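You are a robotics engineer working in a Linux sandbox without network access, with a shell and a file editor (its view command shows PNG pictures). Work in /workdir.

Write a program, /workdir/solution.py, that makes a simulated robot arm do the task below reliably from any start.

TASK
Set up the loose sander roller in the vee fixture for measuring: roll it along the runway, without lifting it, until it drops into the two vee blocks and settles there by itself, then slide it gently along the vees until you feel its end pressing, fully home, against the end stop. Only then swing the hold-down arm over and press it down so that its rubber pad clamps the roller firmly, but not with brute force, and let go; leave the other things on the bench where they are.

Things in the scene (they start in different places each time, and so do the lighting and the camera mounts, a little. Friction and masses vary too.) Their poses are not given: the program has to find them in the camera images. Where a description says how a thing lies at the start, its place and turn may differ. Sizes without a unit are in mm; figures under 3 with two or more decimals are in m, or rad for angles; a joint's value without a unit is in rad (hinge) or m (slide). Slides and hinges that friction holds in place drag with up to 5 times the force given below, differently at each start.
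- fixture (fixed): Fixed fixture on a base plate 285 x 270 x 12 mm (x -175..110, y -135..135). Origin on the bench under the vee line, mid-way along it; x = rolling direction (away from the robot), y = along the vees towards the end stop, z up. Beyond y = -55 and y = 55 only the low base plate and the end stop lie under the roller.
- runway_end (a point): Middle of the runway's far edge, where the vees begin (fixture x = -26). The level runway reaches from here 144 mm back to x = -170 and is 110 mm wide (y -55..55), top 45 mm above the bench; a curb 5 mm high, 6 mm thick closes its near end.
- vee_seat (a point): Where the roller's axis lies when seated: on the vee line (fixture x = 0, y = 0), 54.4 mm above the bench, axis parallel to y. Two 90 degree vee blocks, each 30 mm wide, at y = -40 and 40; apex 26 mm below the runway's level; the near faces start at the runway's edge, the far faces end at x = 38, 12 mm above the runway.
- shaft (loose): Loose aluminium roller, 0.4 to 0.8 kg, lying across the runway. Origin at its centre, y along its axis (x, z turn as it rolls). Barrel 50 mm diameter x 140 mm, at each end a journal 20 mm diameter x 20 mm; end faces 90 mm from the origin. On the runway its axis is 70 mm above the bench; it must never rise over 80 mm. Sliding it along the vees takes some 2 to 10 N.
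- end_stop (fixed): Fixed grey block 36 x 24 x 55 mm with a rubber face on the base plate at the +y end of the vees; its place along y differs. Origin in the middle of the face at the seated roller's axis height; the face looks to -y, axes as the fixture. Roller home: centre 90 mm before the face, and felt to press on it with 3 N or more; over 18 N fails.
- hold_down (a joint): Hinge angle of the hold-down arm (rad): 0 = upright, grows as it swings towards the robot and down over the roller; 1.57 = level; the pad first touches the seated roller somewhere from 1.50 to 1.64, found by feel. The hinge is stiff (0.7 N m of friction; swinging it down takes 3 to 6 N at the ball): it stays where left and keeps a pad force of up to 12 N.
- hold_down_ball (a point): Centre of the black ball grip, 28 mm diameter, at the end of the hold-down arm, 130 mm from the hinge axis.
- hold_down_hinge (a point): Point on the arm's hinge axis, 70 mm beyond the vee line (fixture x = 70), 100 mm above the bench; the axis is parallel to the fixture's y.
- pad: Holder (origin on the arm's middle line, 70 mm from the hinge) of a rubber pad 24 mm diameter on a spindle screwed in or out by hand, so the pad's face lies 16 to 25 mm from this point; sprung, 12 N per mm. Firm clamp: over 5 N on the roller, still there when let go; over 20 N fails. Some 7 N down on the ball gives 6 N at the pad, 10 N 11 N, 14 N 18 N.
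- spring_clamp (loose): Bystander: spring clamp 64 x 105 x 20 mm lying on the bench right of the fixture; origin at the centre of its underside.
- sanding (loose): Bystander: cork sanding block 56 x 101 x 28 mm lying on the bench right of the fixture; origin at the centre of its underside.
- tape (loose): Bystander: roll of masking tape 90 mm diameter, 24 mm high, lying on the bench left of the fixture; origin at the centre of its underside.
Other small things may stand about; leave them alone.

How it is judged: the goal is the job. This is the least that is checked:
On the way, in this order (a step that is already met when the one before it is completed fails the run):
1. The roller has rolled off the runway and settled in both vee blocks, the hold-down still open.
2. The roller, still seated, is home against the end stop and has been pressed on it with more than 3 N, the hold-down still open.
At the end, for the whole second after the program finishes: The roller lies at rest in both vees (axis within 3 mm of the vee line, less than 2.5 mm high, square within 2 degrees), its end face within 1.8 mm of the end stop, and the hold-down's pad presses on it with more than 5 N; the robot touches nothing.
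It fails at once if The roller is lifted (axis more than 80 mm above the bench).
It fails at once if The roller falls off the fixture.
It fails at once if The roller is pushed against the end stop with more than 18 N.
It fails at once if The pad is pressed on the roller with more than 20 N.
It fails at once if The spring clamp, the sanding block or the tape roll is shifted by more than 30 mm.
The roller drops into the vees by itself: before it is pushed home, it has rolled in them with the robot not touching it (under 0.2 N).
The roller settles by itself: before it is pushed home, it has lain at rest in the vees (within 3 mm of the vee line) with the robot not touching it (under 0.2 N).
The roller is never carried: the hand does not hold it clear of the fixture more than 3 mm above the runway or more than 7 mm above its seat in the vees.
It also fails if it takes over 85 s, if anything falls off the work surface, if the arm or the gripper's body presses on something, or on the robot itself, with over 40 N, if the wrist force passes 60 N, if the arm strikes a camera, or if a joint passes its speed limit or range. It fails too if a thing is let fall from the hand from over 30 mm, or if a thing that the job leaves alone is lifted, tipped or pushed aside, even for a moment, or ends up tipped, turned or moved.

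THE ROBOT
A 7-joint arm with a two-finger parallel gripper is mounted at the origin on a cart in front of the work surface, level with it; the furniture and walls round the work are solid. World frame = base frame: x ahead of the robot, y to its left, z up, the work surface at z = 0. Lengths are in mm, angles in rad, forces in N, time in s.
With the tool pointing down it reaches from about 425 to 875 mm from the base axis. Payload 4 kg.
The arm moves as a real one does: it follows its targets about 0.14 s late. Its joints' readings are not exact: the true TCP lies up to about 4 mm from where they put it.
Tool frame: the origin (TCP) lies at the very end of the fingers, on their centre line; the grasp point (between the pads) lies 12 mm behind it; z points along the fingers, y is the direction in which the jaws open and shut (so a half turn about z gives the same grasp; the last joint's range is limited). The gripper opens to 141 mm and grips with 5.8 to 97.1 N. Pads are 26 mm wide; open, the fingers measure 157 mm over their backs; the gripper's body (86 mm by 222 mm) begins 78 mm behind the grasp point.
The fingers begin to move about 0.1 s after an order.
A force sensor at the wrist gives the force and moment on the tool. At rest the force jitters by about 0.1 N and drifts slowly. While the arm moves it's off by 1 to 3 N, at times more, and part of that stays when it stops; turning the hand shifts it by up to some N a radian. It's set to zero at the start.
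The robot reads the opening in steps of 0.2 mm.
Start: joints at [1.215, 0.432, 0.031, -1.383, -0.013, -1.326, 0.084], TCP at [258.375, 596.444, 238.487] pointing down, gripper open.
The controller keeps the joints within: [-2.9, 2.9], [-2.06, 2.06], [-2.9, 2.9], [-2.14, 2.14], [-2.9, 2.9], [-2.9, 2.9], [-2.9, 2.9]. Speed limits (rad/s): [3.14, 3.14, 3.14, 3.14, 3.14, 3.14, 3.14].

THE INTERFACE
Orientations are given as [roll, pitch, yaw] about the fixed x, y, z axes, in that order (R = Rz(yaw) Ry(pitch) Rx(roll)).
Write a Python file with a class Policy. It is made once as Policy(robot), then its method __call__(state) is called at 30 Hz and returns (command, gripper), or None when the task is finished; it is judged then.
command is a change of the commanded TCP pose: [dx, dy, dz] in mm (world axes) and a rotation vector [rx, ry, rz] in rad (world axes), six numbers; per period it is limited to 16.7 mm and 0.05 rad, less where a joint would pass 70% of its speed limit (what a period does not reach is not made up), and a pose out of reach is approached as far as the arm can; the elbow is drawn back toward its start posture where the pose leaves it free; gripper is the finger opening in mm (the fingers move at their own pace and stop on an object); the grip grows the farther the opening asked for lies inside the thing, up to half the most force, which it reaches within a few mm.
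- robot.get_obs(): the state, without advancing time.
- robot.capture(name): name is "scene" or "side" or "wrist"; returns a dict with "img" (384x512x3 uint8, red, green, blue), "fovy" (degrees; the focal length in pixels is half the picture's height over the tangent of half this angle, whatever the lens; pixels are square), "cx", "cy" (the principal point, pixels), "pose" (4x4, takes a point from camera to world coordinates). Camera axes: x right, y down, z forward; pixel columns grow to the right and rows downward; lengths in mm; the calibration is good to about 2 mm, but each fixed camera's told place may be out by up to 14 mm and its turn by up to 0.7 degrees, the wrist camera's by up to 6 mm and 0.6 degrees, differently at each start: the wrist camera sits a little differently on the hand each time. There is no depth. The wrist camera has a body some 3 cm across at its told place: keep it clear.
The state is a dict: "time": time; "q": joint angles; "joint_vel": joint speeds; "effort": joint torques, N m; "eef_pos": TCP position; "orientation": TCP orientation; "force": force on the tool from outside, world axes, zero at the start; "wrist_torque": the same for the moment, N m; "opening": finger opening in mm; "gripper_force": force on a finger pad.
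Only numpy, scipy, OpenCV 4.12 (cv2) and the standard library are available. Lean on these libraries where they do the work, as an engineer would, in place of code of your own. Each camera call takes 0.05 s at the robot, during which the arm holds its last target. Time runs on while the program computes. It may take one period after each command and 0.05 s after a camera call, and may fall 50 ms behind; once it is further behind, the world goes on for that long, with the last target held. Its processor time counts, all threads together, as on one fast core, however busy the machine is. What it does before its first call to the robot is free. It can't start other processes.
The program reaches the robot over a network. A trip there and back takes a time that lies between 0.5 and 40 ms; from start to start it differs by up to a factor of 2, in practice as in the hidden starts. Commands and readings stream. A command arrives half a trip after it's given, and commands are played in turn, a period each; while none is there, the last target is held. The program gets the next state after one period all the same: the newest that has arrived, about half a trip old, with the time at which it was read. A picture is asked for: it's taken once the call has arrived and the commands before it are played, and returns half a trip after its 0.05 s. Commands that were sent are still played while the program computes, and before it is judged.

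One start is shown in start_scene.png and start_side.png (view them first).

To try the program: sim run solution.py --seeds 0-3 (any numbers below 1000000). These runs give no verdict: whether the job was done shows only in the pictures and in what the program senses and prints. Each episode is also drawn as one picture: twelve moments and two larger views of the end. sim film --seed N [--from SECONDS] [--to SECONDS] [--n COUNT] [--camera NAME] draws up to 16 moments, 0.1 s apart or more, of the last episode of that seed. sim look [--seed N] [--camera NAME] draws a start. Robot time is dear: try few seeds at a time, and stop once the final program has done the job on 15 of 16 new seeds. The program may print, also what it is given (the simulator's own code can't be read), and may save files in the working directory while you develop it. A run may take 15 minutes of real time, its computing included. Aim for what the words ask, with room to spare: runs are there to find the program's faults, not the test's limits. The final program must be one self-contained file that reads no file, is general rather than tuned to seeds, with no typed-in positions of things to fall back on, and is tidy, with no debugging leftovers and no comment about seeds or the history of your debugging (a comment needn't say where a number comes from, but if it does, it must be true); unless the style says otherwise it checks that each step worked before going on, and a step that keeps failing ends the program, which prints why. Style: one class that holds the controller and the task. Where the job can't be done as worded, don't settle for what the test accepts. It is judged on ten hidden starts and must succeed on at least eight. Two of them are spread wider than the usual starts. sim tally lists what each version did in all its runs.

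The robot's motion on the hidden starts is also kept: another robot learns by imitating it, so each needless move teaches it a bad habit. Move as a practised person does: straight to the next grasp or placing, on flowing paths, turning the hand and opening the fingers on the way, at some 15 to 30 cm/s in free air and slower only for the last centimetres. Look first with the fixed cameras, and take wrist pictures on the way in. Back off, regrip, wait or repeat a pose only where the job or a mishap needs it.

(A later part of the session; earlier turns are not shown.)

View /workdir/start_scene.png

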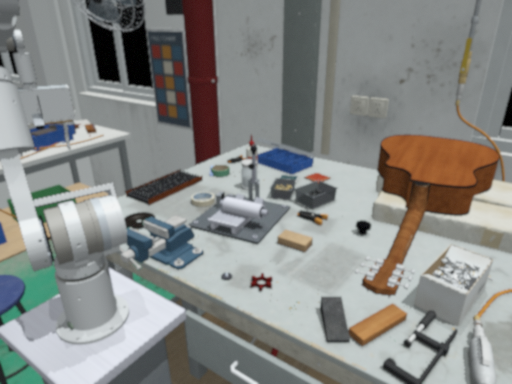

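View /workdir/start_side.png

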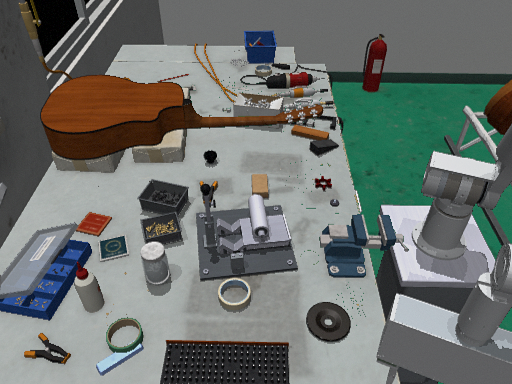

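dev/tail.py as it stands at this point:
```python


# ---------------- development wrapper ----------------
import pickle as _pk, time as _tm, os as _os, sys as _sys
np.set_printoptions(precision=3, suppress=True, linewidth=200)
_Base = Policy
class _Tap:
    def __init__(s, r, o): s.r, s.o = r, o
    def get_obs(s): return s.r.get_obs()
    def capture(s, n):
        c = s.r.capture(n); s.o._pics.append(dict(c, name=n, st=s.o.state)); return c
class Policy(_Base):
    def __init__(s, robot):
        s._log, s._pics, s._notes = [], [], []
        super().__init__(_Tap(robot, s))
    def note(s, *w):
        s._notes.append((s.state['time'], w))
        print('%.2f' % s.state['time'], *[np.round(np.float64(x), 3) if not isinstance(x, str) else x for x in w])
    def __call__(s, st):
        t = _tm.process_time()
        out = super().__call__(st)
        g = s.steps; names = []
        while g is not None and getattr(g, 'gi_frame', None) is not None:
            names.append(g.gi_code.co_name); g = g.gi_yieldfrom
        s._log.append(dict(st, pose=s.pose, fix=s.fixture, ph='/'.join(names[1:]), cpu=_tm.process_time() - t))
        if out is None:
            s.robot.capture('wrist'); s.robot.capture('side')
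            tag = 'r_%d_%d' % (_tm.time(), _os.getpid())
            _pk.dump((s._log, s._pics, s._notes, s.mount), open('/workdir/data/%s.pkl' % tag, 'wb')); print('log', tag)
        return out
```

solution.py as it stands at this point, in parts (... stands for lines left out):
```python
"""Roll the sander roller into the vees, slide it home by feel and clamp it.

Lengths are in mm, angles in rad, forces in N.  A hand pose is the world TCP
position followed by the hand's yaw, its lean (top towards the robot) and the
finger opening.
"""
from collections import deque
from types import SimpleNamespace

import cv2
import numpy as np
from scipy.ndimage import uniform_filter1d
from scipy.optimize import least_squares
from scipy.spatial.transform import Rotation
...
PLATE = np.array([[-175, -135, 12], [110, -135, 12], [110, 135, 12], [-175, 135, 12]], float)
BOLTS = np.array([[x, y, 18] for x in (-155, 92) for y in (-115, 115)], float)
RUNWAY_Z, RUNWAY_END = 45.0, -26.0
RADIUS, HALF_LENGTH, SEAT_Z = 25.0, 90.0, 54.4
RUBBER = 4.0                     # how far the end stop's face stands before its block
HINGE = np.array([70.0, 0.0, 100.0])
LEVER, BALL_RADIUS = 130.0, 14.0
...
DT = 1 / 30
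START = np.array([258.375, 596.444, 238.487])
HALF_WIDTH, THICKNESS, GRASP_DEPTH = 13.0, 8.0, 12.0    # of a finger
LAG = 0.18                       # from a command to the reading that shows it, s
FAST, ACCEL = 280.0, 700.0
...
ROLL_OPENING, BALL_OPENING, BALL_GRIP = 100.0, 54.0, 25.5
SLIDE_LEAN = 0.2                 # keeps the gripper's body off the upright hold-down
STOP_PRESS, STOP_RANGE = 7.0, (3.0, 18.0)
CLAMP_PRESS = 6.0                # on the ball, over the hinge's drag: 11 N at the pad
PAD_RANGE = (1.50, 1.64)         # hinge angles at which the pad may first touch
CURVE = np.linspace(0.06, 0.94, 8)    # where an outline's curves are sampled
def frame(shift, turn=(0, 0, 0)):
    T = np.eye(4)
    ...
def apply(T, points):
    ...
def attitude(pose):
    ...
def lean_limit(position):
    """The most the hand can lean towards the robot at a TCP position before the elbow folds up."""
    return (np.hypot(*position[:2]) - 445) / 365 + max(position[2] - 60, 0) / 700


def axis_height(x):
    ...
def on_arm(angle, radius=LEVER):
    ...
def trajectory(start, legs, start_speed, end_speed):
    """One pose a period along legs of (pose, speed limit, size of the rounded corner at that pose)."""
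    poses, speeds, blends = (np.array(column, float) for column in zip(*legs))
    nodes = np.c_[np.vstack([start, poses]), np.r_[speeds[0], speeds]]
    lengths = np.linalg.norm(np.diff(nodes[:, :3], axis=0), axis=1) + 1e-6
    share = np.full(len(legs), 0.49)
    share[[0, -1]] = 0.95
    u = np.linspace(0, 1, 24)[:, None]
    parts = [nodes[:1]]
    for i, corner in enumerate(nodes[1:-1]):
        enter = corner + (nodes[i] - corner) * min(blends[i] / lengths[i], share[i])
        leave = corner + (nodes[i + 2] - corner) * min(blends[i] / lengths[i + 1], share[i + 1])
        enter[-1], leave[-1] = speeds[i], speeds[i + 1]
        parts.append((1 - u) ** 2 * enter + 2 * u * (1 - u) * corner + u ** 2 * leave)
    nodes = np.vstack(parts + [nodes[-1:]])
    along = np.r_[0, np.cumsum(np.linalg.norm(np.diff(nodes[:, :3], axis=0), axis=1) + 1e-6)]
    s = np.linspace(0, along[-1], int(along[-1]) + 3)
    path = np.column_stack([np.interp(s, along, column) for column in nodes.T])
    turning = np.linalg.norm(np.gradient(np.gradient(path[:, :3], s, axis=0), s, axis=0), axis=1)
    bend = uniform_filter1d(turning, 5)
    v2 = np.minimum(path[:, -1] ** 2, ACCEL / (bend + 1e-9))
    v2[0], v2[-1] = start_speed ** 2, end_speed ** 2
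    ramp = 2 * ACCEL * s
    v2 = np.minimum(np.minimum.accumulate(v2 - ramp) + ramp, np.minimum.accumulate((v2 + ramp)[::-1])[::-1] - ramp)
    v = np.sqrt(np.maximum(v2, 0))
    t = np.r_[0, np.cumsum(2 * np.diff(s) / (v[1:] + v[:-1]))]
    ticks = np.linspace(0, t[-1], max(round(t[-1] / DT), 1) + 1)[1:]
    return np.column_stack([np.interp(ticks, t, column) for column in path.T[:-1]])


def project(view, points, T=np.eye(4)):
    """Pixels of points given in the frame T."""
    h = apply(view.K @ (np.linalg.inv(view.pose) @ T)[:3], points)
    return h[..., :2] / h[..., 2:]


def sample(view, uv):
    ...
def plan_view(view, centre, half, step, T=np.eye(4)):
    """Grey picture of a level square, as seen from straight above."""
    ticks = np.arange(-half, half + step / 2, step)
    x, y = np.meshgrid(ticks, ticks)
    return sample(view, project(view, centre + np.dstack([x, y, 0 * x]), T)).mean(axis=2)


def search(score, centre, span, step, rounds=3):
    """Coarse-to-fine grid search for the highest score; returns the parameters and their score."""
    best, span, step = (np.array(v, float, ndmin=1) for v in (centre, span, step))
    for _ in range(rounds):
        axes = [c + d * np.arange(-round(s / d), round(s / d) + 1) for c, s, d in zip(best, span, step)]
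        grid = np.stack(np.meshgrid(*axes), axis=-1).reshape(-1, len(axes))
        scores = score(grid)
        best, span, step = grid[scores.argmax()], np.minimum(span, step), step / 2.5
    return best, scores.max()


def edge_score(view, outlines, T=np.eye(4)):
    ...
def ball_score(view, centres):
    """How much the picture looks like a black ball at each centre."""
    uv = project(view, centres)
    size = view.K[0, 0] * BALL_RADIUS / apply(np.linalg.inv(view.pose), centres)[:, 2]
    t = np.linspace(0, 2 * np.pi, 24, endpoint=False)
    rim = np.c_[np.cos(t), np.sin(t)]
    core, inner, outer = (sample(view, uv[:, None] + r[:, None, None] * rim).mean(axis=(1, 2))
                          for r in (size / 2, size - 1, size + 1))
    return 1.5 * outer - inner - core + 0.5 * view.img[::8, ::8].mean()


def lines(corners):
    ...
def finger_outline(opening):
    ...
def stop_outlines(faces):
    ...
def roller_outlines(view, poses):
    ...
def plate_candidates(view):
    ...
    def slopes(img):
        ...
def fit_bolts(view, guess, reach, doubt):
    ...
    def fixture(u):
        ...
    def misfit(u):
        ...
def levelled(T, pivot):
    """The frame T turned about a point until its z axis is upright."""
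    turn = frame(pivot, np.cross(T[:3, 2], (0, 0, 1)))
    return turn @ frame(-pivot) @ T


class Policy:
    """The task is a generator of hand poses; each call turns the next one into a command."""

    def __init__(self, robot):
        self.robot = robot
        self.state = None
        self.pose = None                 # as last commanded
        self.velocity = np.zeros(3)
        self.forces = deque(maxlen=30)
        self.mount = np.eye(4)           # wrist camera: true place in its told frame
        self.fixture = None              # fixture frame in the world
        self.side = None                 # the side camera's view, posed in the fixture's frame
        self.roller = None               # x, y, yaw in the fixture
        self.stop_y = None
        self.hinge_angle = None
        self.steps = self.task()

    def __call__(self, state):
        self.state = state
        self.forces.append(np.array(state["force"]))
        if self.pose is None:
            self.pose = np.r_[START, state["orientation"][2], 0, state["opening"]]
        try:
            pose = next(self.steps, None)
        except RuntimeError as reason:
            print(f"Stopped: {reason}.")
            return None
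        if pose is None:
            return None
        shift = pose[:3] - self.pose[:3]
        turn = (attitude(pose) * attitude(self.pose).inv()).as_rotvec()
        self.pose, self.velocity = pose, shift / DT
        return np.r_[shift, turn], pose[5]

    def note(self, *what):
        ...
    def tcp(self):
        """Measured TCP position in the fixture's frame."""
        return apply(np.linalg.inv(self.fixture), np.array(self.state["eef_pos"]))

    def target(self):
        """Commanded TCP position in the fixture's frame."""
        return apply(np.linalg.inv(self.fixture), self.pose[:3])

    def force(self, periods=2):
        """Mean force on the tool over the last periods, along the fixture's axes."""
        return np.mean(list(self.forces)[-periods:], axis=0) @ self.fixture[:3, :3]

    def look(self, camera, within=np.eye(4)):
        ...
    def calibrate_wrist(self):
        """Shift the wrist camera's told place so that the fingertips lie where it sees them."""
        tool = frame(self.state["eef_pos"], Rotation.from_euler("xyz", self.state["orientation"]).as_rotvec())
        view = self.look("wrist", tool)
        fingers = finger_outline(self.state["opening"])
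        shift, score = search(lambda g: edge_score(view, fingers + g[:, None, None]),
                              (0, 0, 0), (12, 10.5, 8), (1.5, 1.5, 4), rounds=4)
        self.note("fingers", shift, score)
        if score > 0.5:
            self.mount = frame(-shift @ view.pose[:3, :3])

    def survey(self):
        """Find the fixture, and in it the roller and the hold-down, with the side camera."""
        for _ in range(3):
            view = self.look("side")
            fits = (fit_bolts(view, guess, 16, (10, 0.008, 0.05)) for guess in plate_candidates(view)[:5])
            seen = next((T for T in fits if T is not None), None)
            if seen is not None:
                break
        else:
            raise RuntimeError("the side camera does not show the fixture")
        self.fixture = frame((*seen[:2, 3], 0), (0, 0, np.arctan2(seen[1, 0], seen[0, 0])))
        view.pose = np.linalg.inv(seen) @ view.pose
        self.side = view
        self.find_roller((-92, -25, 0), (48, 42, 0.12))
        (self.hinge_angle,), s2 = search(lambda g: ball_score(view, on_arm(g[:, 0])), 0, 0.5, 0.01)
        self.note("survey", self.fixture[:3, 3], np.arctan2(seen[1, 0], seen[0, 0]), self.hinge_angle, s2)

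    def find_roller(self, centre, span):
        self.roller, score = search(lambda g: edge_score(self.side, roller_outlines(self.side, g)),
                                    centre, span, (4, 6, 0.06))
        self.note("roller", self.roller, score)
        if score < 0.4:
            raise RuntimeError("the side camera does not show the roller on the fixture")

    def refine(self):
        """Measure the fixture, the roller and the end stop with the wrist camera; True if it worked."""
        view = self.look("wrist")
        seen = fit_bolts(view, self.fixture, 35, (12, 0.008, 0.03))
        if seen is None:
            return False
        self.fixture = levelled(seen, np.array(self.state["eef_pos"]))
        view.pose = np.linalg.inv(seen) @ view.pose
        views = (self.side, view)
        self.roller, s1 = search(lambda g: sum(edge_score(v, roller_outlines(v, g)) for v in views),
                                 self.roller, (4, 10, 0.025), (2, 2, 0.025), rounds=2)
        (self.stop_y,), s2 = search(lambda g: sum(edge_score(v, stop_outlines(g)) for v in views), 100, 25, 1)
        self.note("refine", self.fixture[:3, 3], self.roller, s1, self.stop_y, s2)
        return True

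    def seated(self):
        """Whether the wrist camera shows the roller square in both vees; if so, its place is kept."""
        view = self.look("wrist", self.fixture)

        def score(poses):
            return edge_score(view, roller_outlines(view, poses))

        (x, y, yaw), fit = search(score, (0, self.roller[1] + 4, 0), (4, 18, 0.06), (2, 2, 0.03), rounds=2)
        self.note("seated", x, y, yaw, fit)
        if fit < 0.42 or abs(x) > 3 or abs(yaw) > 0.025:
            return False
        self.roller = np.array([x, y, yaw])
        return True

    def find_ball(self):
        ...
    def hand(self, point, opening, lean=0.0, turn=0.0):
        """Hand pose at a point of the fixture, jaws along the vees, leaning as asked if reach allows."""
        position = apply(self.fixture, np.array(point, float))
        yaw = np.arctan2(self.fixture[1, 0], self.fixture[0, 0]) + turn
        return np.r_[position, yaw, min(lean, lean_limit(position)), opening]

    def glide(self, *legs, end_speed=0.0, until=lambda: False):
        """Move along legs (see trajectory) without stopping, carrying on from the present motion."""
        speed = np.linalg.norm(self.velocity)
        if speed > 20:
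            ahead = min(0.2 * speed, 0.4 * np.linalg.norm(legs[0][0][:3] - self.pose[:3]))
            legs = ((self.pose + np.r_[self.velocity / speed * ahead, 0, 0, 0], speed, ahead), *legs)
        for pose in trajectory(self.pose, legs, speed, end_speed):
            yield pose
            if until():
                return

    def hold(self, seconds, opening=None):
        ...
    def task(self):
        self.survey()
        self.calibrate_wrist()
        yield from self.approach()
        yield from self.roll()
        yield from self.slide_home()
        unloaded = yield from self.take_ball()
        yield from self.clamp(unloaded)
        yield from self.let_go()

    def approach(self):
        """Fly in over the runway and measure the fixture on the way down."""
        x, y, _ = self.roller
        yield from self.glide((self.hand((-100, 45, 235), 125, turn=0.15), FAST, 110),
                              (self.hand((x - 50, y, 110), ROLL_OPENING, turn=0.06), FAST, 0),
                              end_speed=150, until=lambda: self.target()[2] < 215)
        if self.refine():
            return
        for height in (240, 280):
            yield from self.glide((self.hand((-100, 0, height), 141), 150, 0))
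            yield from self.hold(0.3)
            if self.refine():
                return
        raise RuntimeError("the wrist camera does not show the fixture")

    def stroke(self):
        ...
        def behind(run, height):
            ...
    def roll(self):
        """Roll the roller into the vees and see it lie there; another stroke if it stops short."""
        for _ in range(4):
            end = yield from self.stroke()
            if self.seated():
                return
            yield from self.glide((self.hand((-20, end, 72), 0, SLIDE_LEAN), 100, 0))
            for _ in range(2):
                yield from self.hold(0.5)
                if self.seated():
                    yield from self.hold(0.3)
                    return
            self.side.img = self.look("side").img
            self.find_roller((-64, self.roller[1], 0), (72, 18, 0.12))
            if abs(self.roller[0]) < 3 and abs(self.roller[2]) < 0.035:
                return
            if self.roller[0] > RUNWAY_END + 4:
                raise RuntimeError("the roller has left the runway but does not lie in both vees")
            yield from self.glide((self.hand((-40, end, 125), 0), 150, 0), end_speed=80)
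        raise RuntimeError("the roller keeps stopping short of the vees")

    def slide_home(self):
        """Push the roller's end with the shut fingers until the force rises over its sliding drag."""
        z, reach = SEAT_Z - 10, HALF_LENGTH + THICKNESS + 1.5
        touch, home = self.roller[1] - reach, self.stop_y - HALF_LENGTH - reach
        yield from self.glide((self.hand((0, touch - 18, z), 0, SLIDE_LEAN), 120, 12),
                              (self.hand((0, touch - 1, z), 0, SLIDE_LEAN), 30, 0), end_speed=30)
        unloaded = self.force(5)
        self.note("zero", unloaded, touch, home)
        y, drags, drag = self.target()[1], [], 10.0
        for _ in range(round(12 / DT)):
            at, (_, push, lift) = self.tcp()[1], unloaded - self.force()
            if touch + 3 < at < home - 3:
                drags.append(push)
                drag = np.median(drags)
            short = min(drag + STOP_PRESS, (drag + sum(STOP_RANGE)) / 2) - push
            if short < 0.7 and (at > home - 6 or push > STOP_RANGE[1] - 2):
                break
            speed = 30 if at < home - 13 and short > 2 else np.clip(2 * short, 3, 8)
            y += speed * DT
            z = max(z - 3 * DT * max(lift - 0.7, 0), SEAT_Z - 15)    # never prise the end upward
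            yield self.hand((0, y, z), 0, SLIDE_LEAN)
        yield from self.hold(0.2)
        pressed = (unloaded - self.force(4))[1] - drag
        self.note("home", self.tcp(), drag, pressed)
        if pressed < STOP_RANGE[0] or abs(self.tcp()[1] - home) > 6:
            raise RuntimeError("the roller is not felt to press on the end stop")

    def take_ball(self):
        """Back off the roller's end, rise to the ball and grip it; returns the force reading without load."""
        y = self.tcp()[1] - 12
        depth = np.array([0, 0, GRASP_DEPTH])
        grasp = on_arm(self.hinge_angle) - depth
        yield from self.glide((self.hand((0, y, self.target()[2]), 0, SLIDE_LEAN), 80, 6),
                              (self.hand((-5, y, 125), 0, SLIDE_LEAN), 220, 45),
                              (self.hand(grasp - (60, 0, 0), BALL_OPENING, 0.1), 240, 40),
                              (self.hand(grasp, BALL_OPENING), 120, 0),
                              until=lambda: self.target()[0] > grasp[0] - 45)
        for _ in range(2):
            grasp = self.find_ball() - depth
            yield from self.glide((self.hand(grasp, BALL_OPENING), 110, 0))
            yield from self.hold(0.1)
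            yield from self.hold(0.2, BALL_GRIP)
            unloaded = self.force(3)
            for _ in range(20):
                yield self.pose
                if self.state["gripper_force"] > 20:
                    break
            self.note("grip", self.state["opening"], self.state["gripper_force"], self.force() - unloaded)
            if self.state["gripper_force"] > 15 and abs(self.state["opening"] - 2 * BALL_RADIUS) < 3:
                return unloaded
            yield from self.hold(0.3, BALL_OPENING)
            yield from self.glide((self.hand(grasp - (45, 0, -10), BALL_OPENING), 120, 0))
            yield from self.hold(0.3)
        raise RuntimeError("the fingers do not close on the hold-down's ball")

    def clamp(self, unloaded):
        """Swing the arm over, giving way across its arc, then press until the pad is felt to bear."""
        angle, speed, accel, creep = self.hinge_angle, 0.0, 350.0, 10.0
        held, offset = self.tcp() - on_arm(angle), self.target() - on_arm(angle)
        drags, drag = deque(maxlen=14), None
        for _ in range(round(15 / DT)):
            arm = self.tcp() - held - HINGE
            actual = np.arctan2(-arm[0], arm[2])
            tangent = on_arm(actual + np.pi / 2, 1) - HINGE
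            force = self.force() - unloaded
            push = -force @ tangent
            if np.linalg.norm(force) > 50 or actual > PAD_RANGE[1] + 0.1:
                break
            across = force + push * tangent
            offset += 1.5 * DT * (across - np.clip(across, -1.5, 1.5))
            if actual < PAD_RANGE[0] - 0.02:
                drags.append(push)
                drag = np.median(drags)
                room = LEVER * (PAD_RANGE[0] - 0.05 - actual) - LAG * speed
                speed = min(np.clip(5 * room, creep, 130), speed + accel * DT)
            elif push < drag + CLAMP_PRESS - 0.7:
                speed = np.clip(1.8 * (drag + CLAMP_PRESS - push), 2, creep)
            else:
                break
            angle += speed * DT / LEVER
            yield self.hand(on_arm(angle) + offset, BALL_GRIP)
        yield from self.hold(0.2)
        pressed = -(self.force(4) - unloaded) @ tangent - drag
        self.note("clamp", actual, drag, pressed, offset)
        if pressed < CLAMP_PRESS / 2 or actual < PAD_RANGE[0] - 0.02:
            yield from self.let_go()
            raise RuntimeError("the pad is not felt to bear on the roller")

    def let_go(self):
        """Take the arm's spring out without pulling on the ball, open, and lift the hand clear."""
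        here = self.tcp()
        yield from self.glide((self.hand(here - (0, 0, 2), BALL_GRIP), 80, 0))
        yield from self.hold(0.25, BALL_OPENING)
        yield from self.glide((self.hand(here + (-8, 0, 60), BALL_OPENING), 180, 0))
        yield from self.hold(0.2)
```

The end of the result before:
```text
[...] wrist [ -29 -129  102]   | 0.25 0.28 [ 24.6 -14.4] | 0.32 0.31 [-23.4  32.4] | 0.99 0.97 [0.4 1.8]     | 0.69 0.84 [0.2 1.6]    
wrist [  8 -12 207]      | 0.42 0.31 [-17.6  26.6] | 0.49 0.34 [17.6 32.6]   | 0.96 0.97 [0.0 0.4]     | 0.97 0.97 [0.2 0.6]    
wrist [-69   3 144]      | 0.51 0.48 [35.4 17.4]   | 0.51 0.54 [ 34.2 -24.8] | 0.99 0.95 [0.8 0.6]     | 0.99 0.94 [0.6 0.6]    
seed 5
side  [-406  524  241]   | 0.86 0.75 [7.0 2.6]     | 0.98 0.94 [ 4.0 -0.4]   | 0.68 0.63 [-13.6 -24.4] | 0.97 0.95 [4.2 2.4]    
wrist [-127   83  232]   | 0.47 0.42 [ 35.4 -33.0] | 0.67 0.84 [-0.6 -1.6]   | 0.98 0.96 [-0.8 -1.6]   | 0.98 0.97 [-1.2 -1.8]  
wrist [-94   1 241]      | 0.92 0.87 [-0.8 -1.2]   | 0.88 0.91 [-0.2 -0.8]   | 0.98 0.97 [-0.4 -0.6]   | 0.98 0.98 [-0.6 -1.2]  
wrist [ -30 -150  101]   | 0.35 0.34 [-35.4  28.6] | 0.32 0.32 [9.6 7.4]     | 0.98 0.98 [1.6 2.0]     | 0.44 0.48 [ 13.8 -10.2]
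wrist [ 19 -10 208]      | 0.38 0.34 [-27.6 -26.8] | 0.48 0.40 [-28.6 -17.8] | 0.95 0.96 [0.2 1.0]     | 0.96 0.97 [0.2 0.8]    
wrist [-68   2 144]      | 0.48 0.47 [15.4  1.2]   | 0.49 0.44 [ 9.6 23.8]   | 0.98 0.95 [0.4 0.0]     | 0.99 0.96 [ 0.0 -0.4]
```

```bash
cd /workdir; cat > dev/pad.py <<'E'
import sys,pickle;sys.path.insert(0,'.')
import numpy as np, solution as S, cv2
np.set_printoptions(precision=2,suppress=True,linewidth=220,floatmode='fixed')
ims=[]
for s in map(int,sys.argv[1:]):
    log,pics,notes,mount=pickle.load(open(f'data/run{s}.pkl','rb'));fix=log[-1]['fix'];Ti=np.linalg.inv(fix)
    L=[l for l in log if l['ph'].startswith('clamp')][-32:]
    z=np.array([S.apply(Ti,l['eef_pos'])[2] for l in L]);F=np.array([l['force'][2] for l in L]);b=np.median(F[:10]);m=F>b+1.2
    k,c=np.polyfit(z[m],F[m],1);print(s,'stiffness %.1f N/mm, rise %.1f N, travel %.2f mm -> pad %.1f / %.1f N'%(-k,F[-3:].mean()-b,(b-c)/k-z[-1],(F[-3:].mean()-b)*130/70,((b-c)/k-z[-1])*70/130*12))
    row=[]
    for c,P in ((pics[0],[60,0,170]),(pics[-1],[0,0,80])):
        class R:
            def capture(r,n): return c
        u,v=S.project(S.Policy(R()).look('side',fix),np.array(P,float)).astype(int)
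        row.append(cv2.resize(c['img'][v-30:v+30,u-30:u+30,::-1],None,fx=5,fy=5,interpolation=cv2.INTER_CUBIC))
    ims.append(np.vstack(row))
cv2.imwrite('pics/c.png',np.hstack(ims[:6]))
E
python3 dev/pad.py 0 1 2 3 4 5
```

View /workdir/pics/c.png

```text
0 stiffness 3.2 N/mm, rise 6.9 N, travel 2.20 mm -> pad 12.9 / 14.2 N
1 stiffness 3.2 N/mm, rise 6.5 N, travel 2.03 mm -> pad 12.1 / 13.1 N
2 stiffness 3.1 N/mm, rise 6.3 N, travel 2.07 mm -> pad 11.7 / 13.4 N
3 stiffness 3.1 N/mm, rise 6.2 N, travel 2.06 mm -> pad 11.5 / 13.3 N
4 stiffness 3.2 N/mm, rise 6.3 N, travel 2.06 mm -> pad 11.7 / 13.3 N
5 stiffness 3.4 N/mm, rise 6.8 N, travel 2.03 mm -> pad 12.7 / 13.1 N
```

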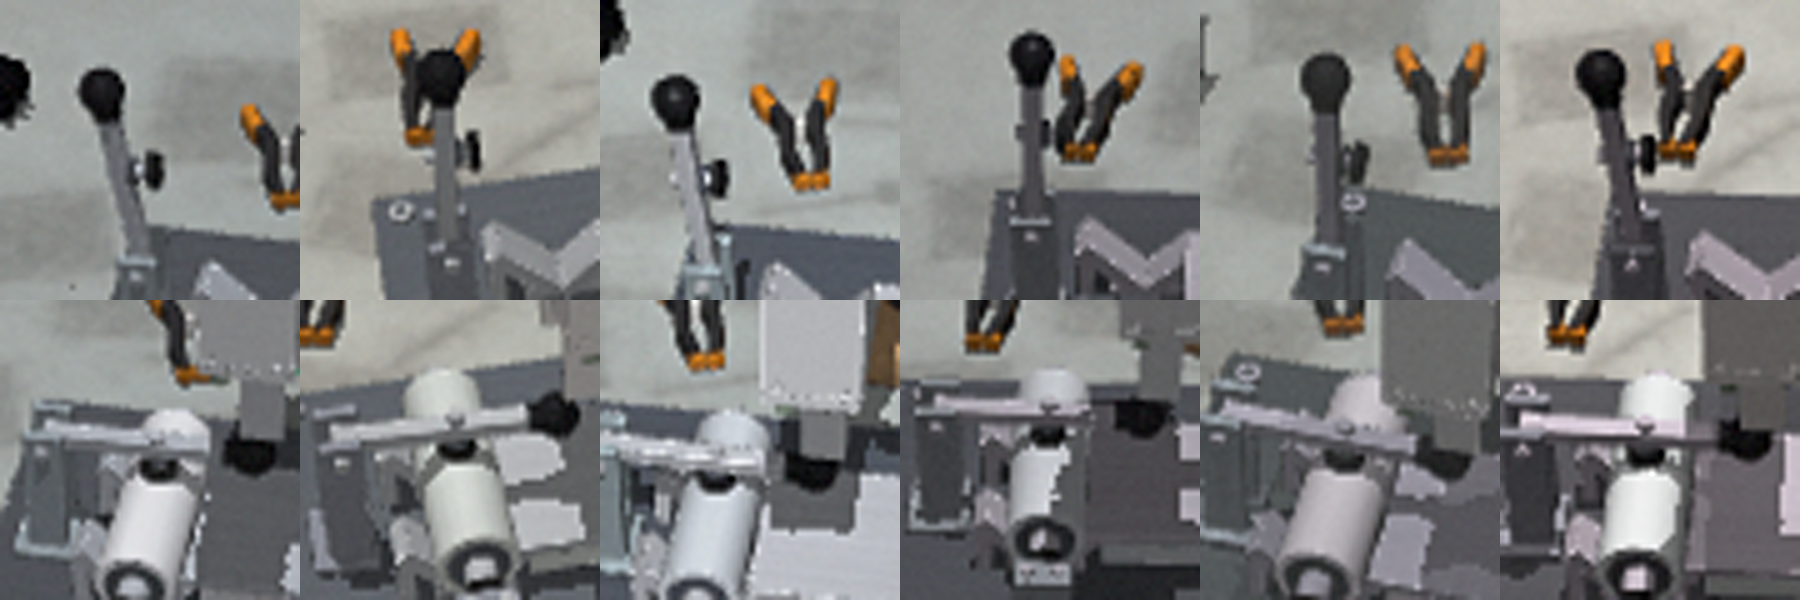

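```bash
cd /workdir; cat > solution.py <<'E'
"""Roll the sander roller into the vees, slide it home by feel and clamp it.

Lengths are in mm, angles in rad, forces in N.  A hand pose is the TCP's world position followed by
the hand's yaw, its lean (top towards the robot) and the finger opening.
"""
from collections import deque
from types import SimpleNamespace

import cv2
import numpy as np
from scipy.ndimage import uniform_filter1d
from scipy.optimize import least_squares
from scipy.spatial.transform import Rotation

cv2.setNumThreads(1)

# The fixture and the roller, in the fixture's frame.
PLATE = np.array([[-175, -135, 12], [110, -135, 12], [110, 135, 12], [-175, 135, 12]], float)
BOLTS = np.array([[x, y, 18] for x in (-155, 92) for y in (-115, 115)], float)
RUNWAY_Z, RUNWAY_END = 45.0, -26.0
RADIUS, HALF_BARREL, HALF_LENGTH, JOURNAL_RADIUS, SEAT_Z = 25.0, 70.0, 90.0, 10.0, 54.4
STOP_TOP = [[-18, 4, 67], [18, 4, 67], [18, 24, 67], [-18, 24, 67], [-18, 4, 67]]    # y from its face
HINGE = np.array([70.0, 0.0, 100.0])
LEVER, PAD_LEVER, BALL_RADIUS = 130.0, 70.0, 14.0
PAD_FIRST, PAD_LAST = 1.50, 1.64    # hinge angles between which the pad first touches

# The robot.
DT = 1 / 30
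LAG = 0.18                          # seconds from a command to the reading that shows it
START = np.array([258.375, 596.444, 238.487])           # the controller's first TCP target
HALF_WIDTH, THICKNESS, GRASP_DEPTH = 13.0, 8.0, 12.0    # of a finger
FAST, ACCEL = 280.0, 700.0

# The job.
OPEN, ROLL_OPENING, BALL_OPENING, BALL_GRIP = 141.0, 100.0, 54.0, 25.5
SLIDE_LEAN = 0.2                    # keeps the gripper's body off the upright hold-down
STOP_LEAST, STOP_PRESS, STOP_MOST = 3.0, 7.0, 18.0
CLAMP_PRESS = 5.7                   # on the ball, beyond the drag of swinging it: some 11 N at the pad

CURVE = np.linspace(0.06, 0.94, 8)  # where each curve of an outline is sampled
WORLD = np.eye(4)


# ---- geometry ----

def frame(shift, turn=(0, 0, 0)):
    T = np.eye(4)
    T[:3, :3], T[:3, 3] = Rotation.from_rotvec(turn).as_matrix(), shift
    return T


def apply(T, points):
    return points @ T[:3, :3].T + T[:3, 3]


def yaw_of(T):
    return np.arctan2(T[1, 0], T[0, 0])


def levelled(T, pivot):
    """The frame T turned about a point until its z axis is upright."""
    return frame(pivot, np.cross(T[:3, 2], (0, 0, 1))) @ frame(-pivot) @ T


def attitude(pose):
    return Rotation.from_euler("xyz", [np.pi, -pose[4], pose[3]])


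def lean_limit(position):
    """The most the hand can lean towards the robot at a TCP position before the elbow folds up."""
    return (np.hypot(*position[:2]) - 445) / 365 + max(position[2] - 60, 0) / 700


def on_arm(angle):
    """Centre of the hold-down's ball at a hinge angle."""
    return HINGE + LEVER * np.stack([-np.sin(angle), 0 * angle, np.cos(angle)], axis=-1)


def trajectory(start, legs, start_speed, end_speed):
    """One pose a period along legs of (pose, speed limit, size of the rounded corner at that pose)."""
    poses, speeds, blends = (np.array(column, float) for column in zip(*legs))
    nodes = np.c_[np.vstack([start, poses]), np.r_[speeds[0], speeds]]
    lengths = np.linalg.norm(np.diff(nodes[:, :3], axis=0), axis=1) + 1e-6
    share = np.full(len(legs), 0.49)
    share[[0, -1]] = 0.95
    u = np.linspace(0, 1, 24)[:, None]
    parts = [nodes[:1]]
    for i, corner in enumerate(nodes[1:-1]):
        enter = corner + (nodes[i] - corner) * min(blends[i] / lengths[i], share[i])
        leave = corner + (nodes[i + 2] - corner) * min(blends[i] / lengths[i + 1], share[i + 1])
        enter[-1], leave[-1] = speeds[i], speeds[i + 1]
        parts.append((1 - u) ** 2 * enter + 2 * u * (1 - u) * corner + u ** 2 * leave)
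    nodes = np.vstack(parts + [nodes[-1:]])
    along = np.r_[0, np.cumsum(np.linalg.norm(np.diff(nodes[:, :3], axis=0), axis=1) + 1e-6)]
    s = np.linspace(0, along[-1], int(along[-1]) + 3)
    path = np.column_stack([np.interp(s, along, column) for column in nodes.T])

    # The squared speed is capped by the legs, by the bends and by speeding up and braking.
    bend = np.linalg.norm(np.gradient(np.gradient(path[:, :3], s, axis=0), s, axis=0), axis=1)
    v2 = np.minimum(path[:, -1] ** 2, ACCEL / (np.abs(uniform_filter1d(bend, 5)) + 1e-9))
    v2[0], v2[-1] = start_speed ** 2, end_speed ** 2
    ramp = 2 * ACCEL * s
    rising = np.minimum.accumulate(v2 - ramp) + ramp
    falling = np.minimum.accumulate((v2 + ramp)[::-1])[::-1] - ramp
    v = np.sqrt(np.maximum(np.minimum(rising, falling), 1e-6))
    t = np.r_[0, np.cumsum(2 * np.diff(s) / (v[1:] + v[:-1]))]
    ticks = np.linspace(0, t[-1], max(round(t[-1] / DT), 1) + 1)[1:]
    return np.column_stack([np.interp(ticks, t, column) for column in path.T[:-1]])


# ---- vision: a view holds a picture (img), its intrinsics (K) and the camera's pose ----

def project(view, points, T=WORLD):
    """Pixels of points given in the frame T."""
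    h = apply(view.K @ (np.linalg.inv(view.pose) @ T)[:3], points)
    return h[..., :2] / h[..., 2:]


def sample(view, uv):
    flat = uv.reshape(len(uv), -1, 2).astype(np.float32)
    values = cv2.remap(view.img, flat, None, cv2.INTER_LINEAR, borderValue=(5, 5, 5))
    return values.reshape(*uv.shape[:-1], 3)


def plan_view(view, centre, half, step, T=WORLD):
    """Grey picture of a level square, as seen from straight above."""
    ticks = np.arange(-half, half + step / 2, step)
    x, y = np.meshgrid(ticks, ticks)
    return sample(view, project(view, centre + np.dstack([x, y, 0 * x]), T)).mean(axis=2)


def slopes(img, faint):
    """Gradient directions; those weaker than faint count for less."""
    g = np.dstack(np.gradient(cv2.GaussianBlur(img, (0, 0), 0.8)))
    return g / (np.linalg.norm(g, axis=2, keepdims=True) + faint)


def search(score, centre, span, step, rounds=3):
    """Coarse-to-fine grid search for the highest score; returns the parameters and their score."""
    best, span, step = (np.array(v, float, ndmin=1) for v in (centre, span, step))
    for _ in range(rounds):
        axes = [c + d * np.arange(-round(s / d), round(s / d) + 1) for c, s, d in zip(best, span, step)]
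        grid = np.stack(np.meshgrid(*axes), axis=-1).reshape(-1, len(axes))
        scores = score(grid)
        best, span, step = grid[scores.argmax()], step, step / 2.5
    return best, scores.max()


def edge_score(view, outlines):
    """How strongly the picture changes across each outline; the axes are outline, curve, point, xyz."""
    uv = project(view, outlines).astype(np.float32)
    normal = np.gradient(uv, axis=-2)[..., ::-1] * np.float32([1, -1])
    normal /= np.hypot(normal[..., :1], normal[..., 1:]) + 1e-6
    step = sample(view, uv + normal) - sample(view, uv - normal)
    return (np.einsum("...i,...i", step, step) ** 0.25).mean(axis=(1, 2))


def lines(corners):
    corners = np.asarray(corners, float)
    return corners[:-1, None] + CURVE[:, None] * np.diff(corners, axis=0)[:, None]


def finger_score(view, opening, shifts):
    """Edge score of the open fingers, for each shift in the tool's frame."""
    face = opening / 2
    pad = lines([[-12, face, -20], [-12, face, 0], [12, face, 0]])
    back = lines([[HALF_WIDTH, face + y, z] for y, z in ((4, 0), (THICKNESS, 0), (11, -45))])
    finger = np.r_[pad, back]
    return edge_score(view, np.r_[finger, finger * [1, -1, 1]] + shifts[:, None, None])


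def stop_score(view, faces):
    """Edge score of the end stop's top, for each place of its face along y."""
    return edge_score(view, lines(STOP_TOP) + faces[:, :, None, None] * [0, 1, 0])


def roller_score(view, poses):
    """Edge score of the sides and end arcs of the barrel and the journals, for each (x, y, yaw)."""
    x, y, yaw = poses.T
    centre = np.c_[x, y, np.minimum(SEAT_Z + np.abs(x), RUNWAY_Z + RADIUS)]
    across, along = np.c_[np.cos(yaw), np.sin(yaw), 0 * x], np.c_[-np.sin(yaw), np.cos(yaw), 0 * x]
    eye = view.pose[:3, 3] - centre
    ahead, above = (eye * across).sum(axis=1), eye[:, 2]
    curves = []
    for r, start, end in ((RADIUS, 0, HALF_BARREL), (JOURNAL_RADIUS, HALF_BARREL + 2, HALF_LENGTH)):
        for side in (1, -1):
            run = side * (start + CURVE * (end - start))
            curves += [np.broadcast_arrays(r, *c) for c in ((run, -1), (run, 1), (side * end, 2 * CURVE - 1))]
    r, run, around = np.array(curves, float).transpose(1, 0, 2)
    in_sight = np.arccos(r / np.hypot(ahead, above).mean())
    angle = np.float32(np.arctan2(ahead, above)[:, None, None] + around * in_sight)
    local = np.stack([r * np.sin(angle), run + 0 * angle, r * np.cos(angle)], axis=-1)
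    axes = np.stack([across, along, np.cross(across, along)], axis=1)
    return edge_score(view, (local.reshape(len(x), -1, 3) @ axes + centre[:, None]).reshape(local.shape))


def ball_score(view, centres):
    """How much the picture looks like a black ball at each centre."""
    uv = project(view, centres)
    size = view.K[0, 0] * BALL_RADIUS / apply(np.linalg.inv(view.pose), centres)[:, 2]
    t = np.linspace(0, 2 * np.pi, 24, endpoint=False)
    rim = np.c_[np.cos(t), np.sin(t)]
    core, inner, outer = (sample(view, uv[:, None] + r[:, None, None] * rim).mean(axis=(1, 2))
                          for r in (size / 2, size - 1, size + 1))
    return 1.5 * outer - inner - core + 0.5 * view.img[::8, ::8].mean()


def plate_candidates(view):
    """Fixture frames at which the bench before the robot shows a dark plate of its size, best first."""
    centre, half, step, margin = np.array([650.0, 0.0, PLATE[0, 2]]), 480.0, 6.0, 35
    bench, middle, found = slopes(plan_view(view, centre, half, step), 0.15), PLATE.mean(axis=0), []
    for yaw in np.linspace(-0.66, 0.66, 23):
        pattern = np.ones((2 * margin + 1,) * 2, np.float32)
        corners = apply(frame((0, 0, 0), (0, 0, yaw)), PLATE - middle)[:, :2] / step + margin
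        cv2.fillConvexPoly(pattern, np.int32(corners * 16), 0, shift=4)
        _, score, _, at = cv2.minMaxLoc(cv2.matchTemplate(bench, slopes(pattern, 0.15), cv2.TM_CCORR))
        place = centre[:2] - half + (np.array(at) + margin) * step
        found.append((score, frame((*place, 0), (0, 0, yaw)) @ frame((-middle[0], 0, 0))))
    return [T for _, T in sorted(found, key=lambda f: -f[0])]


def fit_bolts(view, guess, reach, least):
    """The fixture frame that puts at least so many bolt heads where they are seen, or None.

    The heads, bright rings on the plate, are sought within reach of where the guess puts them.
    """
    pixel = np.linalg.norm(view.pose[:3, 3] - guess[:3, 3]) / view.K[0, 0]
    r = np.hypot(*np.mgrid[-11:12, -11:12])
    ring = slopes(cv2.GaussianBlur(np.float32((r < 8) & (r > 3.7)), (0, 0), 0.7 * pixel), 0.03)
    found = []
    for bolt in BOLTS:
        patch = slopes(plan_view(view, bolt, reach + 11, 1, guess), 0.03)
        match = cv2.matchTemplate(patch, ring, cv2.TM_CCORR_NORMED)
        _, score, _, at = cv2.minMaxLoc(cv2.resize(match, None, fx=5, fy=5, interpolation=cv2.INTER_CUBIC))
        if score > 0.7:
            found.append((score, bolt, project(view, bolt + [*((np.array(at) - 2) / 5 - reach), 0], guess)))
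    found.sort(key=lambda f: -f[0])
    doubt = np.array([12, 12, 12, 0.008, 0.008, 0.04])    # of the guess

    def fixture(u):
        return guess @ frame(*np.split(u * doubt, 2))

    def misfit(u, model, seen):
        return np.r_[(project(view, model, fixture(u)) - seen).ravel() / 0.3, u]

    for count in range(len(found), least - 1, -1):
        _, model, seen = map(np.array, zip(*found[:count]))
        fit = least_squares(misfit, np.zeros(6), args=(model, seen), method="lm", xtol=1e-3)
        if np.abs(fit.fun).max() < 4:
            return fixture(fit.x)
    return None


class Policy:
    """The task is a generator of hand poses; each call turns the next one into a command."""

    def __init__(self, robot):
        self.robot = robot
        self.state = None
        self.pose = None                 # as last commanded
        self.velocity = np.zeros(3)
        self.forces = deque(maxlen=10)
        self.mount = np.eye(4)           # correction of the wrist camera's told pose
        self.fixture = None              # the fixture's frame in the world
        self.side = None                 # the side camera's view, posed in the fixture's frame
        self.roller = None               # x, y and yaw in the fixture's frame
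        self.stop_y = None
        self.hinge_angle = None
        self.steps = self.task()

    def __call__(self, state):
        self.state = state
        self.forces.append(np.array(state["force"]))
        if self.pose is None:
            self.pose = np.r_[START, state["orientation"][2], 0, OPEN]
        try:
            pose = next(self.steps, None)
        except RuntimeError as reason:
            print(f"Stopped: {reason}.")
            return None
        if pose is None:
            return None
        shift = pose[:3] - self.pose[:3]
        turn = (attitude(pose) * attitude(self.pose).inv()).as_rotvec()
        self.pose, self.velocity = pose, shift / DT
        return np.r_[shift, turn], pose[5]

    # ---- sensing ----

    def tcp(self):
        """Measured TCP position in the fixture's frame."""
        return apply(np.linalg.inv(self.fixture), np.array(self.state["eef_pos"]))

    def target(self):
        """Commanded TCP position in the fixture's frame."""
        return apply(np.linalg.inv(self.fixture), self.pose[:3])

    def force(self, periods=2):
        """Mean force on the tool over the last periods, along the fixture's axes."""
        return np.mean(list(self.forces)[-periods:], axis=0) @ self.fixture[:3, :3]

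    def look(self, camera, within=WORLD):
        """A view posed in the given frame, in log brightness so that edges are alike in light and shade."""
        shot = self.robot.capture(camera)
        f = shot["img"].shape[0] / 2 / np.tan(np.radians(shot["fovy"]) / 2)
        pose = shot["pose"] @ self.mount if camera == "wrist" else shot["pose"]
        return SimpleNamespace(
            img=cv2.log(cv2.GaussianBlur(shot["img"].astype(np.float32), (0, 0), 0.6) + 20),
            K=np.array([[f, 0, shot["cx"]], [0, f, shot["cy"]], [0, 0, 1]]),
            pose=np.linalg.inv(within) @ pose)

    def survey(self):
        """Find the fixture, and in it the roller and the hold-down, with the side camera."""
        for _ in range(3):
            view = self.look("side")
            fits = (fit_bolts(view, guess, 16, least=2) for guess in plate_candidates(view)[:5])
            seen = next((T for T in fits if T is not None), None)
            if seen is not None:
                break
        else:
            raise RuntimeError("the side camera does not show the fixture")
        self.fixture = frame((*seen[:2, 3], 0), (0, 0, yaw_of(seen)))
        view.pose = np.linalg.inv(seen) @ view.pose
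        self.side = view
        self.find_roller((-92, -25, 0), (48, 42, 0.12))
        (self.hinge_angle,), _ = search(lambda g: ball_score(view, on_arm(g[:, 0])), 0, 0.5, 0.01)

    def find_roller(self, centre, span):
        self.roller, score = search(lambda g: roller_score(self.side, g), centre, span, (4, 6, 0.06))
        if score < 0.4:
            raise RuntimeError("the side camera does not show the roller on the fixture")

    def calibrate_wrist(self):
        """Shift the wrist camera's told place so that the fingertips lie where it sees them."""
        turn = Rotation.from_euler("xyz", self.state["orientation"]).as_rotvec()
        view = self.look("wrist", frame(self.state["eef_pos"], turn))
        shift, score = search(lambda g: finger_score(view, self.state["opening"], g),
                              (0, 0, 0), (12, 10.5, 8), (1.5, 1.5, 4), rounds=4)
        if score > 0.5:
            self.mount = frame(-shift @ view.pose[:3, :3])

    def refine(self):
        """Measure the fixture, the roller and the end stop with the wrist camera; True if it worked."""
        view = self.look("wrist")
        seen = fit_bolts(view, self.fixture, 35, least=3)
        if seen is None:
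            return False
        # The camera is calibrated at the fingertips, so what is left of its error is a tilt about them.
        self.fixture = levelled(seen, np.array(self.state["eef_pos"]))
        view.pose = np.linalg.inv(seen) @ view.pose
        self.roller, _ = search(lambda g: roller_score(view, g) + roller_score(self.side, g),
                                self.roller, (4, 10, 0.025), (2, 2, 0.025), rounds=2)
        (self.stop_y,), _ = search(lambda g: stop_score(view, g) + stop_score(self.side, g), 98, 25, 1)
        return True

    def seated(self):
        """Whether the wrist camera shows the roller square in both vees; if so, its place is kept."""
        view = self.look("wrist", self.fixture)
        roller, score = search(lambda g: roller_score(view, g),
                               (0, self.roller[1] + 6, 0), (6, 18, 0.06), (2, 2, 0.03), rounds=2)
        if score < 0.42 or abs(roller[0]) > 4.5 or abs(roller[2]) > 0.025:
            return False
        self.roller = roller
        return True

    def find_ball(self):
        """The ball's centre by the wrist camera, or by the side camera if that one does not show it."""
        view = self.look("wrist", self.fixture)
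        (angle, y), score = search(lambda g: ball_score(view, on_arm(g[:, 0]) + g[:, 1:] * (0, 1, 0)),
                                   (self.hinge_angle, 0), (0.15, 7.5), (0.01, 1.5))
        if score < 0.6:
            return on_arm(self.hinge_angle)
        self.hinge_angle = angle
        return on_arm(angle) + (0, y, 0)

    # ---- moving ----

    def hand(self, point, opening, lean=0.0, turn=0.0):
        """Hand pose at a point of the fixture, jaws along the vees, leaning as asked if reach allows."""
        position = apply(self.fixture, np.array(point, float))
        return np.r_[position, yaw_of(self.fixture) + turn, min(lean, lean_limit(position)), opening]

    def glide(self, *legs, end_speed=0.0, until=lambda: False):
        """Move along legs (see trajectory) without stopping, carrying on from the present motion."""
        speed = np.linalg.norm(self.velocity)
        if speed > 20:
            ahead = min(0.2 * speed, 0.4 * np.linalg.norm(legs[0][0][:3] - self.pose[:3]))
            legs = ((self.pose + np.r_[self.velocity / speed * ahead, 0, 0, 0], speed, ahead), *legs)
        for pose in trajectory(self.pose, legs, speed, end_speed):
            yield pose
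            if until():
                return

    def hold(self, seconds, opening=None):
        for _ in range(round(seconds / DT)):
            yield self.pose if opening is None else np.r_[self.pose[:5], opening]

    # ---- the task ----

    def task(self):
        self.survey()
        self.calibrate_wrist()
        yield from self.approach()
        yield from self.roll()
        on_stop = yield from self.slide_home()
        unloaded = yield from self.take_ball()
        on_pad = yield from self.clamp(unloaded)
        yield from self.let_go()
        print(f"Done: pressed home with about {on_stop:.0f} N, clamped with about {on_pad:.0f} N.")

    def approach(self):
        """Fly in over the runway and measure the fixture on the way down."""
        x, y, _ = self.roller
        yield from self.glide((self.hand((-95, 45, 235), OPEN, turn=0.1), FAST, 110),
                              (self.hand((x - 50, y, 110), ROLL_OPENING, turn=0.06), FAST, 0),
                              end_speed=150, until=lambda: self.target()[2] < 215)
        if self.refine():
            return
        for height in (230, 280):
            yield from self.glide((self.hand((-100, 0, height), OPEN), 150, 0))
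            yield from self.hold(0.3)
            if self.refine():
                return
        raise RuntimeError("the wrist camera does not show the fixture")

    def stroke(self, end):
        """Set the roller going, and move on round its free end to the given y.

        The fingers grip too well to slip on the barrel, so a level push would skid it.  They brush
        forward and upward instead, as its near side moves when it rolls.  First they turn it to head
        slightly towards the end stop: its heavy, overhanging side then lands first, whereas a blow
        on the light side can slew it out of the vees.
        """
        x, y, yaw = self.roller
        wanted = np.clip(0.01 - 0.002 * y, 0.04, 0.09)
        short_of_stop = (self.stop_y - HALF_LENGTH - y - 8) / 125
        heading = min(max(yaw, wanted), np.clip(short_of_stop, 0.025, 0.11))
        skew, gap = abs(heading - yaw), RADIUS + HALF_WIDTH + 7
        start, rise = -gap - (ROLL_OPENING / 2 + THICKNESS) * skew, 1 - gap + 80 * skew
        lean = self.hand((x + start, y, RUNWAY_Z), ROLL_OPENING)[4]

        def behind(run, height):
            run += 22 * lean
            point = (x + run * np.cos(heading), y + run * np.sin(heading), RUNWAY_Z + height)
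            return self.hand(point, ROLL_OPENING, lean, heading)

        yield from self.glide((behind(start - 2, 67), 240, 30),
                              (behind(start, 9), 140, 4),
                              (behind(rise, 8), 75, 5),
                              (behind(rise + 52, 65), 138, 22),
                              (self.hand((-30, end, 105), 0, SLIDE_LEAN), 180, 30),
                              (self.hand((-8, end, 55), 0, SLIDE_LEAN), 120, 0), end_speed=80,
                              until=lambda: self.target()[1] < end + 5 and self.target()[2] < 78)

    def roll(self):
        """Roll the roller into the vees and see it lie there; another stroke if it stops short."""
        for _ in range(4):
            end = self.roller[1] - HALF_LENGTH - THICKNESS - 16
            yield from self.stroke(end)
            if self.seated():
                return
            yield from self.glide((self.hand((-16, end, 70), 0, SLIDE_LEAN), 100, 0))
            for _ in range(2):
                yield from self.hold(0.5)
                if self.seated():
                    return
            self.side.img = self.look("side").img
            self.find_roller((-64, self.roller[1], 0), (72, 18, 0.12))
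            if abs(self.roller[0]) < 3 and abs(self.roller[2]) < 0.025:
                return
            if self.roller[0] > RUNWAY_END + 4:
                raise RuntimeError("the roller has left the runway but does not lie in both vees")
            yield from self.glide((self.hand((-40, end, 130), 0), 150, 0), end_speed=80)
        raise RuntimeError("the roller keeps stopping short of the vees")

    def slide_home(self):
        """Push the roller's end with the shut fingers until it presses on the stop; returns how hard."""
        z, reach = SEAT_Z - JOURNAL_RADIUS, HALF_LENGTH + THICKNESS + 1.5
        touch, home = self.roller[1] - reach, self.stop_y - HALF_LENGTH - reach
        pace = np.clip(2 * (home - touch), 10, 25)
        yield from self.glide((self.hand((0, touch - 18, z), 0, SLIDE_LEAN), 120, 12),
                              (self.hand((0, touch - 2, z), 0, SLIDE_LEAN), pace, 0), end_speed=pace)
        unloaded = self.force(5)
        y, reached, drags, drag = self.target()[1], touch + 2, [], 8.0
        for _ in range(round(12 / DT)):
            at, (_, push, lift) = self.tcp()[1], unloaded - self.force()
            if reached + 0.1 < at < home - 2:
                reached = at
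                drags.append(push)
                drag = np.median(drags)
            # With a high drag, aim midway between just pressing and a whole push that is too hard.
            short = min(drag + STOP_PRESS, (drag + STOP_LEAST + STOP_MOST) / 2) - push
            if short < 0.7 and (at > home - 8 or push > STOP_MOST - 2):
                break
            y += DT * (pace if at < home - 11 and short > 2 else np.clip(2 * short, 3, 8))
            z = max(z - 3 * DT * max(lift - 0.7, 0), SEAT_Z - 15)    # give way rather than prise the end up
            yield self.hand((0, y, z), 0, SLIDE_LEAN)
        yield from self.hold(0.2)
        pressed = (unloaded - self.force(4))[1] - drag
        if pressed < STOP_LEAST or abs(self.tcp()[1] - home) > 8:
            yield from self.glide((self.hand(self.tcp() - (0, 15, 0), 0, SLIDE_LEAN), 80, 0))
            raise RuntimeError("the roller is not felt to press on the end stop")
        return pressed

    def take_ball(self):
        """Back off the roller's end, rise to the ball and grip it; returns the force read without load."""
        y = self.tcp()[1] - 12
        depth = np.array([0, 0, GRASP_DEPTH])
        grasp = on_arm(self.hinge_angle) - depth
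        yield from self.glide((self.hand((0, y, self.target()[2]), 0, SLIDE_LEAN), 80, 6),
                              (self.hand((-5, y, 125), 0, SLIDE_LEAN), 220, 45),
                              (self.hand(grasp - (60, 0, 0), BALL_OPENING, 0.1), 240, 40),
                              (self.hand(grasp, BALL_OPENING), 120, 0),
                              until=lambda: self.target()[0] > grasp[0] - 45)
        for _ in range(2):
            grasp = self.find_ball() - depth
            yield from self.glide((self.hand(grasp, BALL_OPENING), 110, 0))
            yield from self.hold(0.1)
            yield from self.hold(0.2, BALL_GRIP)
            unloaded = self.force(3)
            for _ in range(20):
                yield self.pose
                if self.state["gripper_force"] > 20 and abs(self.state["opening"] - 2 * BALL_RADIUS) < 2:
                    return unloaded
            yield from self.hold(0.3, BALL_OPENING)
            yield from self.glide((self.hand(grasp + (-45, 0, 10), BALL_OPENING), 120, 0))
            yield from self.hold(0.3)
        raise RuntimeError("the fingers do not close on the hold-down's ball")

    def clamp(self, unloaded):
        """Swing the arm over, giving way across its arc, and press by feel; returns the pad's force."""
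        angle, speed, accel, creep, slow_from = self.hinge_angle, 0.0, 350.0, 10.0, PAD_FIRST - 0.05
        held, offset = self.tcp() - on_arm(angle), self.target() - on_arm(angle)
        drags, drag = deque(maxlen=14), 0.0
        for _ in range(round(15 / DT)):
            arm = self.tcp() - held - HINGE
            actual = np.arctan2(-arm[0], arm[2])
            tangent = np.array([-np.cos(actual), 0, -np.sin(actual)])
            force = self.force() - unloaded
            push = -force @ tangent
            if np.linalg.norm(force) > 50 or actual > PAD_LAST + 0.1:
                break
            across = force + push * tangent
            offset += 1.5 * DT * (across - np.clip(across, -1.5, 1.5))
            if actual < slow_from or (actual < PAD_FIRST - 0.02 and push < drag + 2):
                drags.append(push)
                drag = np.median(drags)
            room = LEVER * (slow_from - actual) - LAG * speed
            speed = min(np.clip(5 * room, creep, 130), speed + accel * DT)
            if actual >= slow_from:
                short = drag + CLAMP_PRESS - push
                if short < 0.7:
                    break
                speed = np.clip(1.8 * short, 2, creep)
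            angle += speed * DT / LEVER
            yield self.hand(on_arm(angle) + offset, BALL_GRIP)
        yield from self.hold(0.2)
        on_pad = ((unloaded - self.force(4)) @ tangent - drag) * LEVER / PAD_LEVER
        if on_pad < 6 or actual < slow_from:
            yield from self.let_go()
            raise RuntimeError("the pad is not felt to bear on the roller")
        return on_pad

    def let_go(self):
        """Take the arm's spring out without pulling on the ball, open, and lift the hand clear."""
        here = self.tcp()
        yield from self.glide((self.hand(here - (0, 0, 2), BALL_GRIP), 80, 0))
        yield from self.hold(0.25, BALL_OPENING)
        yield from self.glide((self.hand(here + (-8, 0, 60), BALL_OPENING), 180, 0))
        yield from self.hold(0.2)
E
cat > dev/tail.py <<'E'


# ---------------- development wrapper ----------------
import pickle as _pk, time as _tm, os as _os, sys as _sys
np.set_printoptions(precision=3, suppress=True, linewidth=200)
_Base = Policy
_search = search
_last = []
def search(*a, **k):
    r = _search(*a, **k); _last.append(r); return r
class _Tap:
    def __init__(s, r, o): s.r, s.o = r, o
    def get_obs(s): return s.r.get_obs()
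    def capture(s, n):
        c = s.r.capture(n); s.o._pics.append(dict(c, name=n, st=s.o.state)); return c
class Policy(_Base):
    def __init__(s, robot):
        s._log, s._pics, s._notes, s._ph, s._loc = [], [], [], None, {}
        super().__init__(_Tap(robot, s))
    def __call__(s, st):
        t = _tm.process_time()
        out = super().__call__(st)
        cpu = _tm.process_time() - t
        if _last:
            print('%.2f' % st['time'], s.fixture[:3, 3].round(1), ' '.join('%s:%.2f' % r for r in _last), 'cpu %.3f' % cpu); _last.clear()
        g = s.steps; names = []; gs = []
        while g is not None and getattr(g, 'gi_frame', None) is not None:
            names.append(g.gi_code.co_name); gs.append(g); g = g.gi_yieldfrom
        ph = names[1] if len(names) > 1 else None
        if ph != s._ph and s._ph in ('slide_home', 'clamp'):
            print('%.2f' % st['time'], s._ph, ' '.join('%s=%.2f' % (k, s._loc[k]) for k in ('touch', 'home', 'at', 'actual', 'drag', 'push') if k in s._loc))
        s._ph = ph
        if ph: s._loc = dict(gs[1].gi_frame.f_locals)
        s._log.append(dict(st, pose=s.pose, fix=s.fixture, ph='/'.join(names[1:]), cpu=cpu))
        if out is None:
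            s.robot.capture('wrist'); s.robot.capture('side')
            tag = 'r_%d_%d' % (_tm.time(), _os.getpid())
            _pk.dump((s._log, s._pics, dict(stop=s.stop_y), s.mount), open('/workdir/data/%s.pkl' % tag, 'wb')); print('log', tag)
        return out
E
cat > dev/replay.py <<'E'
# vision only, on saved pictures
import sys,pickle,time;sys.path.insert(0,'.')
import numpy as np, solution as S
np.set_printoptions(precision=2,suppress=True,linewidth=200)
for s in map(int,sys.argv[1:]):
    log,pics,notes,mount=pickle.load(open(f'data/run{s}.pkl','rb'))
    it=iter(pics[:3]+pics[-4:])
    class R:
        def capture(r,n): return next(it)
    p=S.Policy(R());p.state=log[0];p.survey();a=(p.fixture[:3,3],p.roller,round(p.hinge_angle,3));p.calibrate_wrist();p.state=pics[2]['st']
    ok=p.refine();print(s,*a,ok,p.fixture[:3,3],p.fixture[:3,3]-log[-1]['fix'][:3,3],p.roller,round(p.stop_y,1),p.seated(),p.roller,p.find_ball())
E
python3 dev/replay.py 0 1 2 3 4 5
```

```text
0 [556.52 -77.21   0.  ] [-79.36 -30.04   0.05] -0.156 True [557.72 -84.79  -3.72] [ 0.11  0.58 -0.52] [-78.56 -26.04   0.05] 99.0 True [ -0.8  -20.04   0.  ] [ 90.4    0.36 228.39]
1 [606.64  30.97   0.  ] [-95.04 -30.04   0.01] 0.042 True [606.62  33.5   -2.59] [-0.66 -0.13 -0.26] [-91.84 -26.04   0.05] 92.4 True [  0.8  -18.84   0.  ] [ 66.1    1.5  229.94]
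2 [598.99 -16.73   0.  ] [-105.76  -39.16    0.02] -0.09 True [575.48 -31.13  -3.13] [-0.6  -0.17 -0.09] [-105.76  -31.56    0.02] 96.6 True [  3.2  -23.56   0.  ] [ 85.36   4.5  229.09]
3 [ 629.79 -121.47    0.  ] [-101.6   -25.96   -0.01] 0.038 True [ 623.5  -120.78   -4.36] [-1.17 -1.24 -0.81] [-100.8   -21.16   -0.01] 92.4 True [  2.8  -13.16   0.  ] [ 69.22   1.5  230.  ]
4 [622.68  85.73   0.  ] [-102.72  -17.56    0.07] 0.018 True [617.52  87.59  -3.21] [ 0.34 -0.35  0.7 ] [-100.72  -19.56    0.08] 90.8 True [ 0.8  -9.56  0.  ] [ 69.69   1.5  230.  ]
5 [617.5   37.17   0.  ] [-105.76  -40.36    0.03] -0.066 True [611.24  35.59  -3.63] [-0.61 -0.88 -0.5 ] [-105.76  -37.96    0.02] 91.4 True [  2.   -26.76   0.  ] [ 81.17   2.4  229.52]
```

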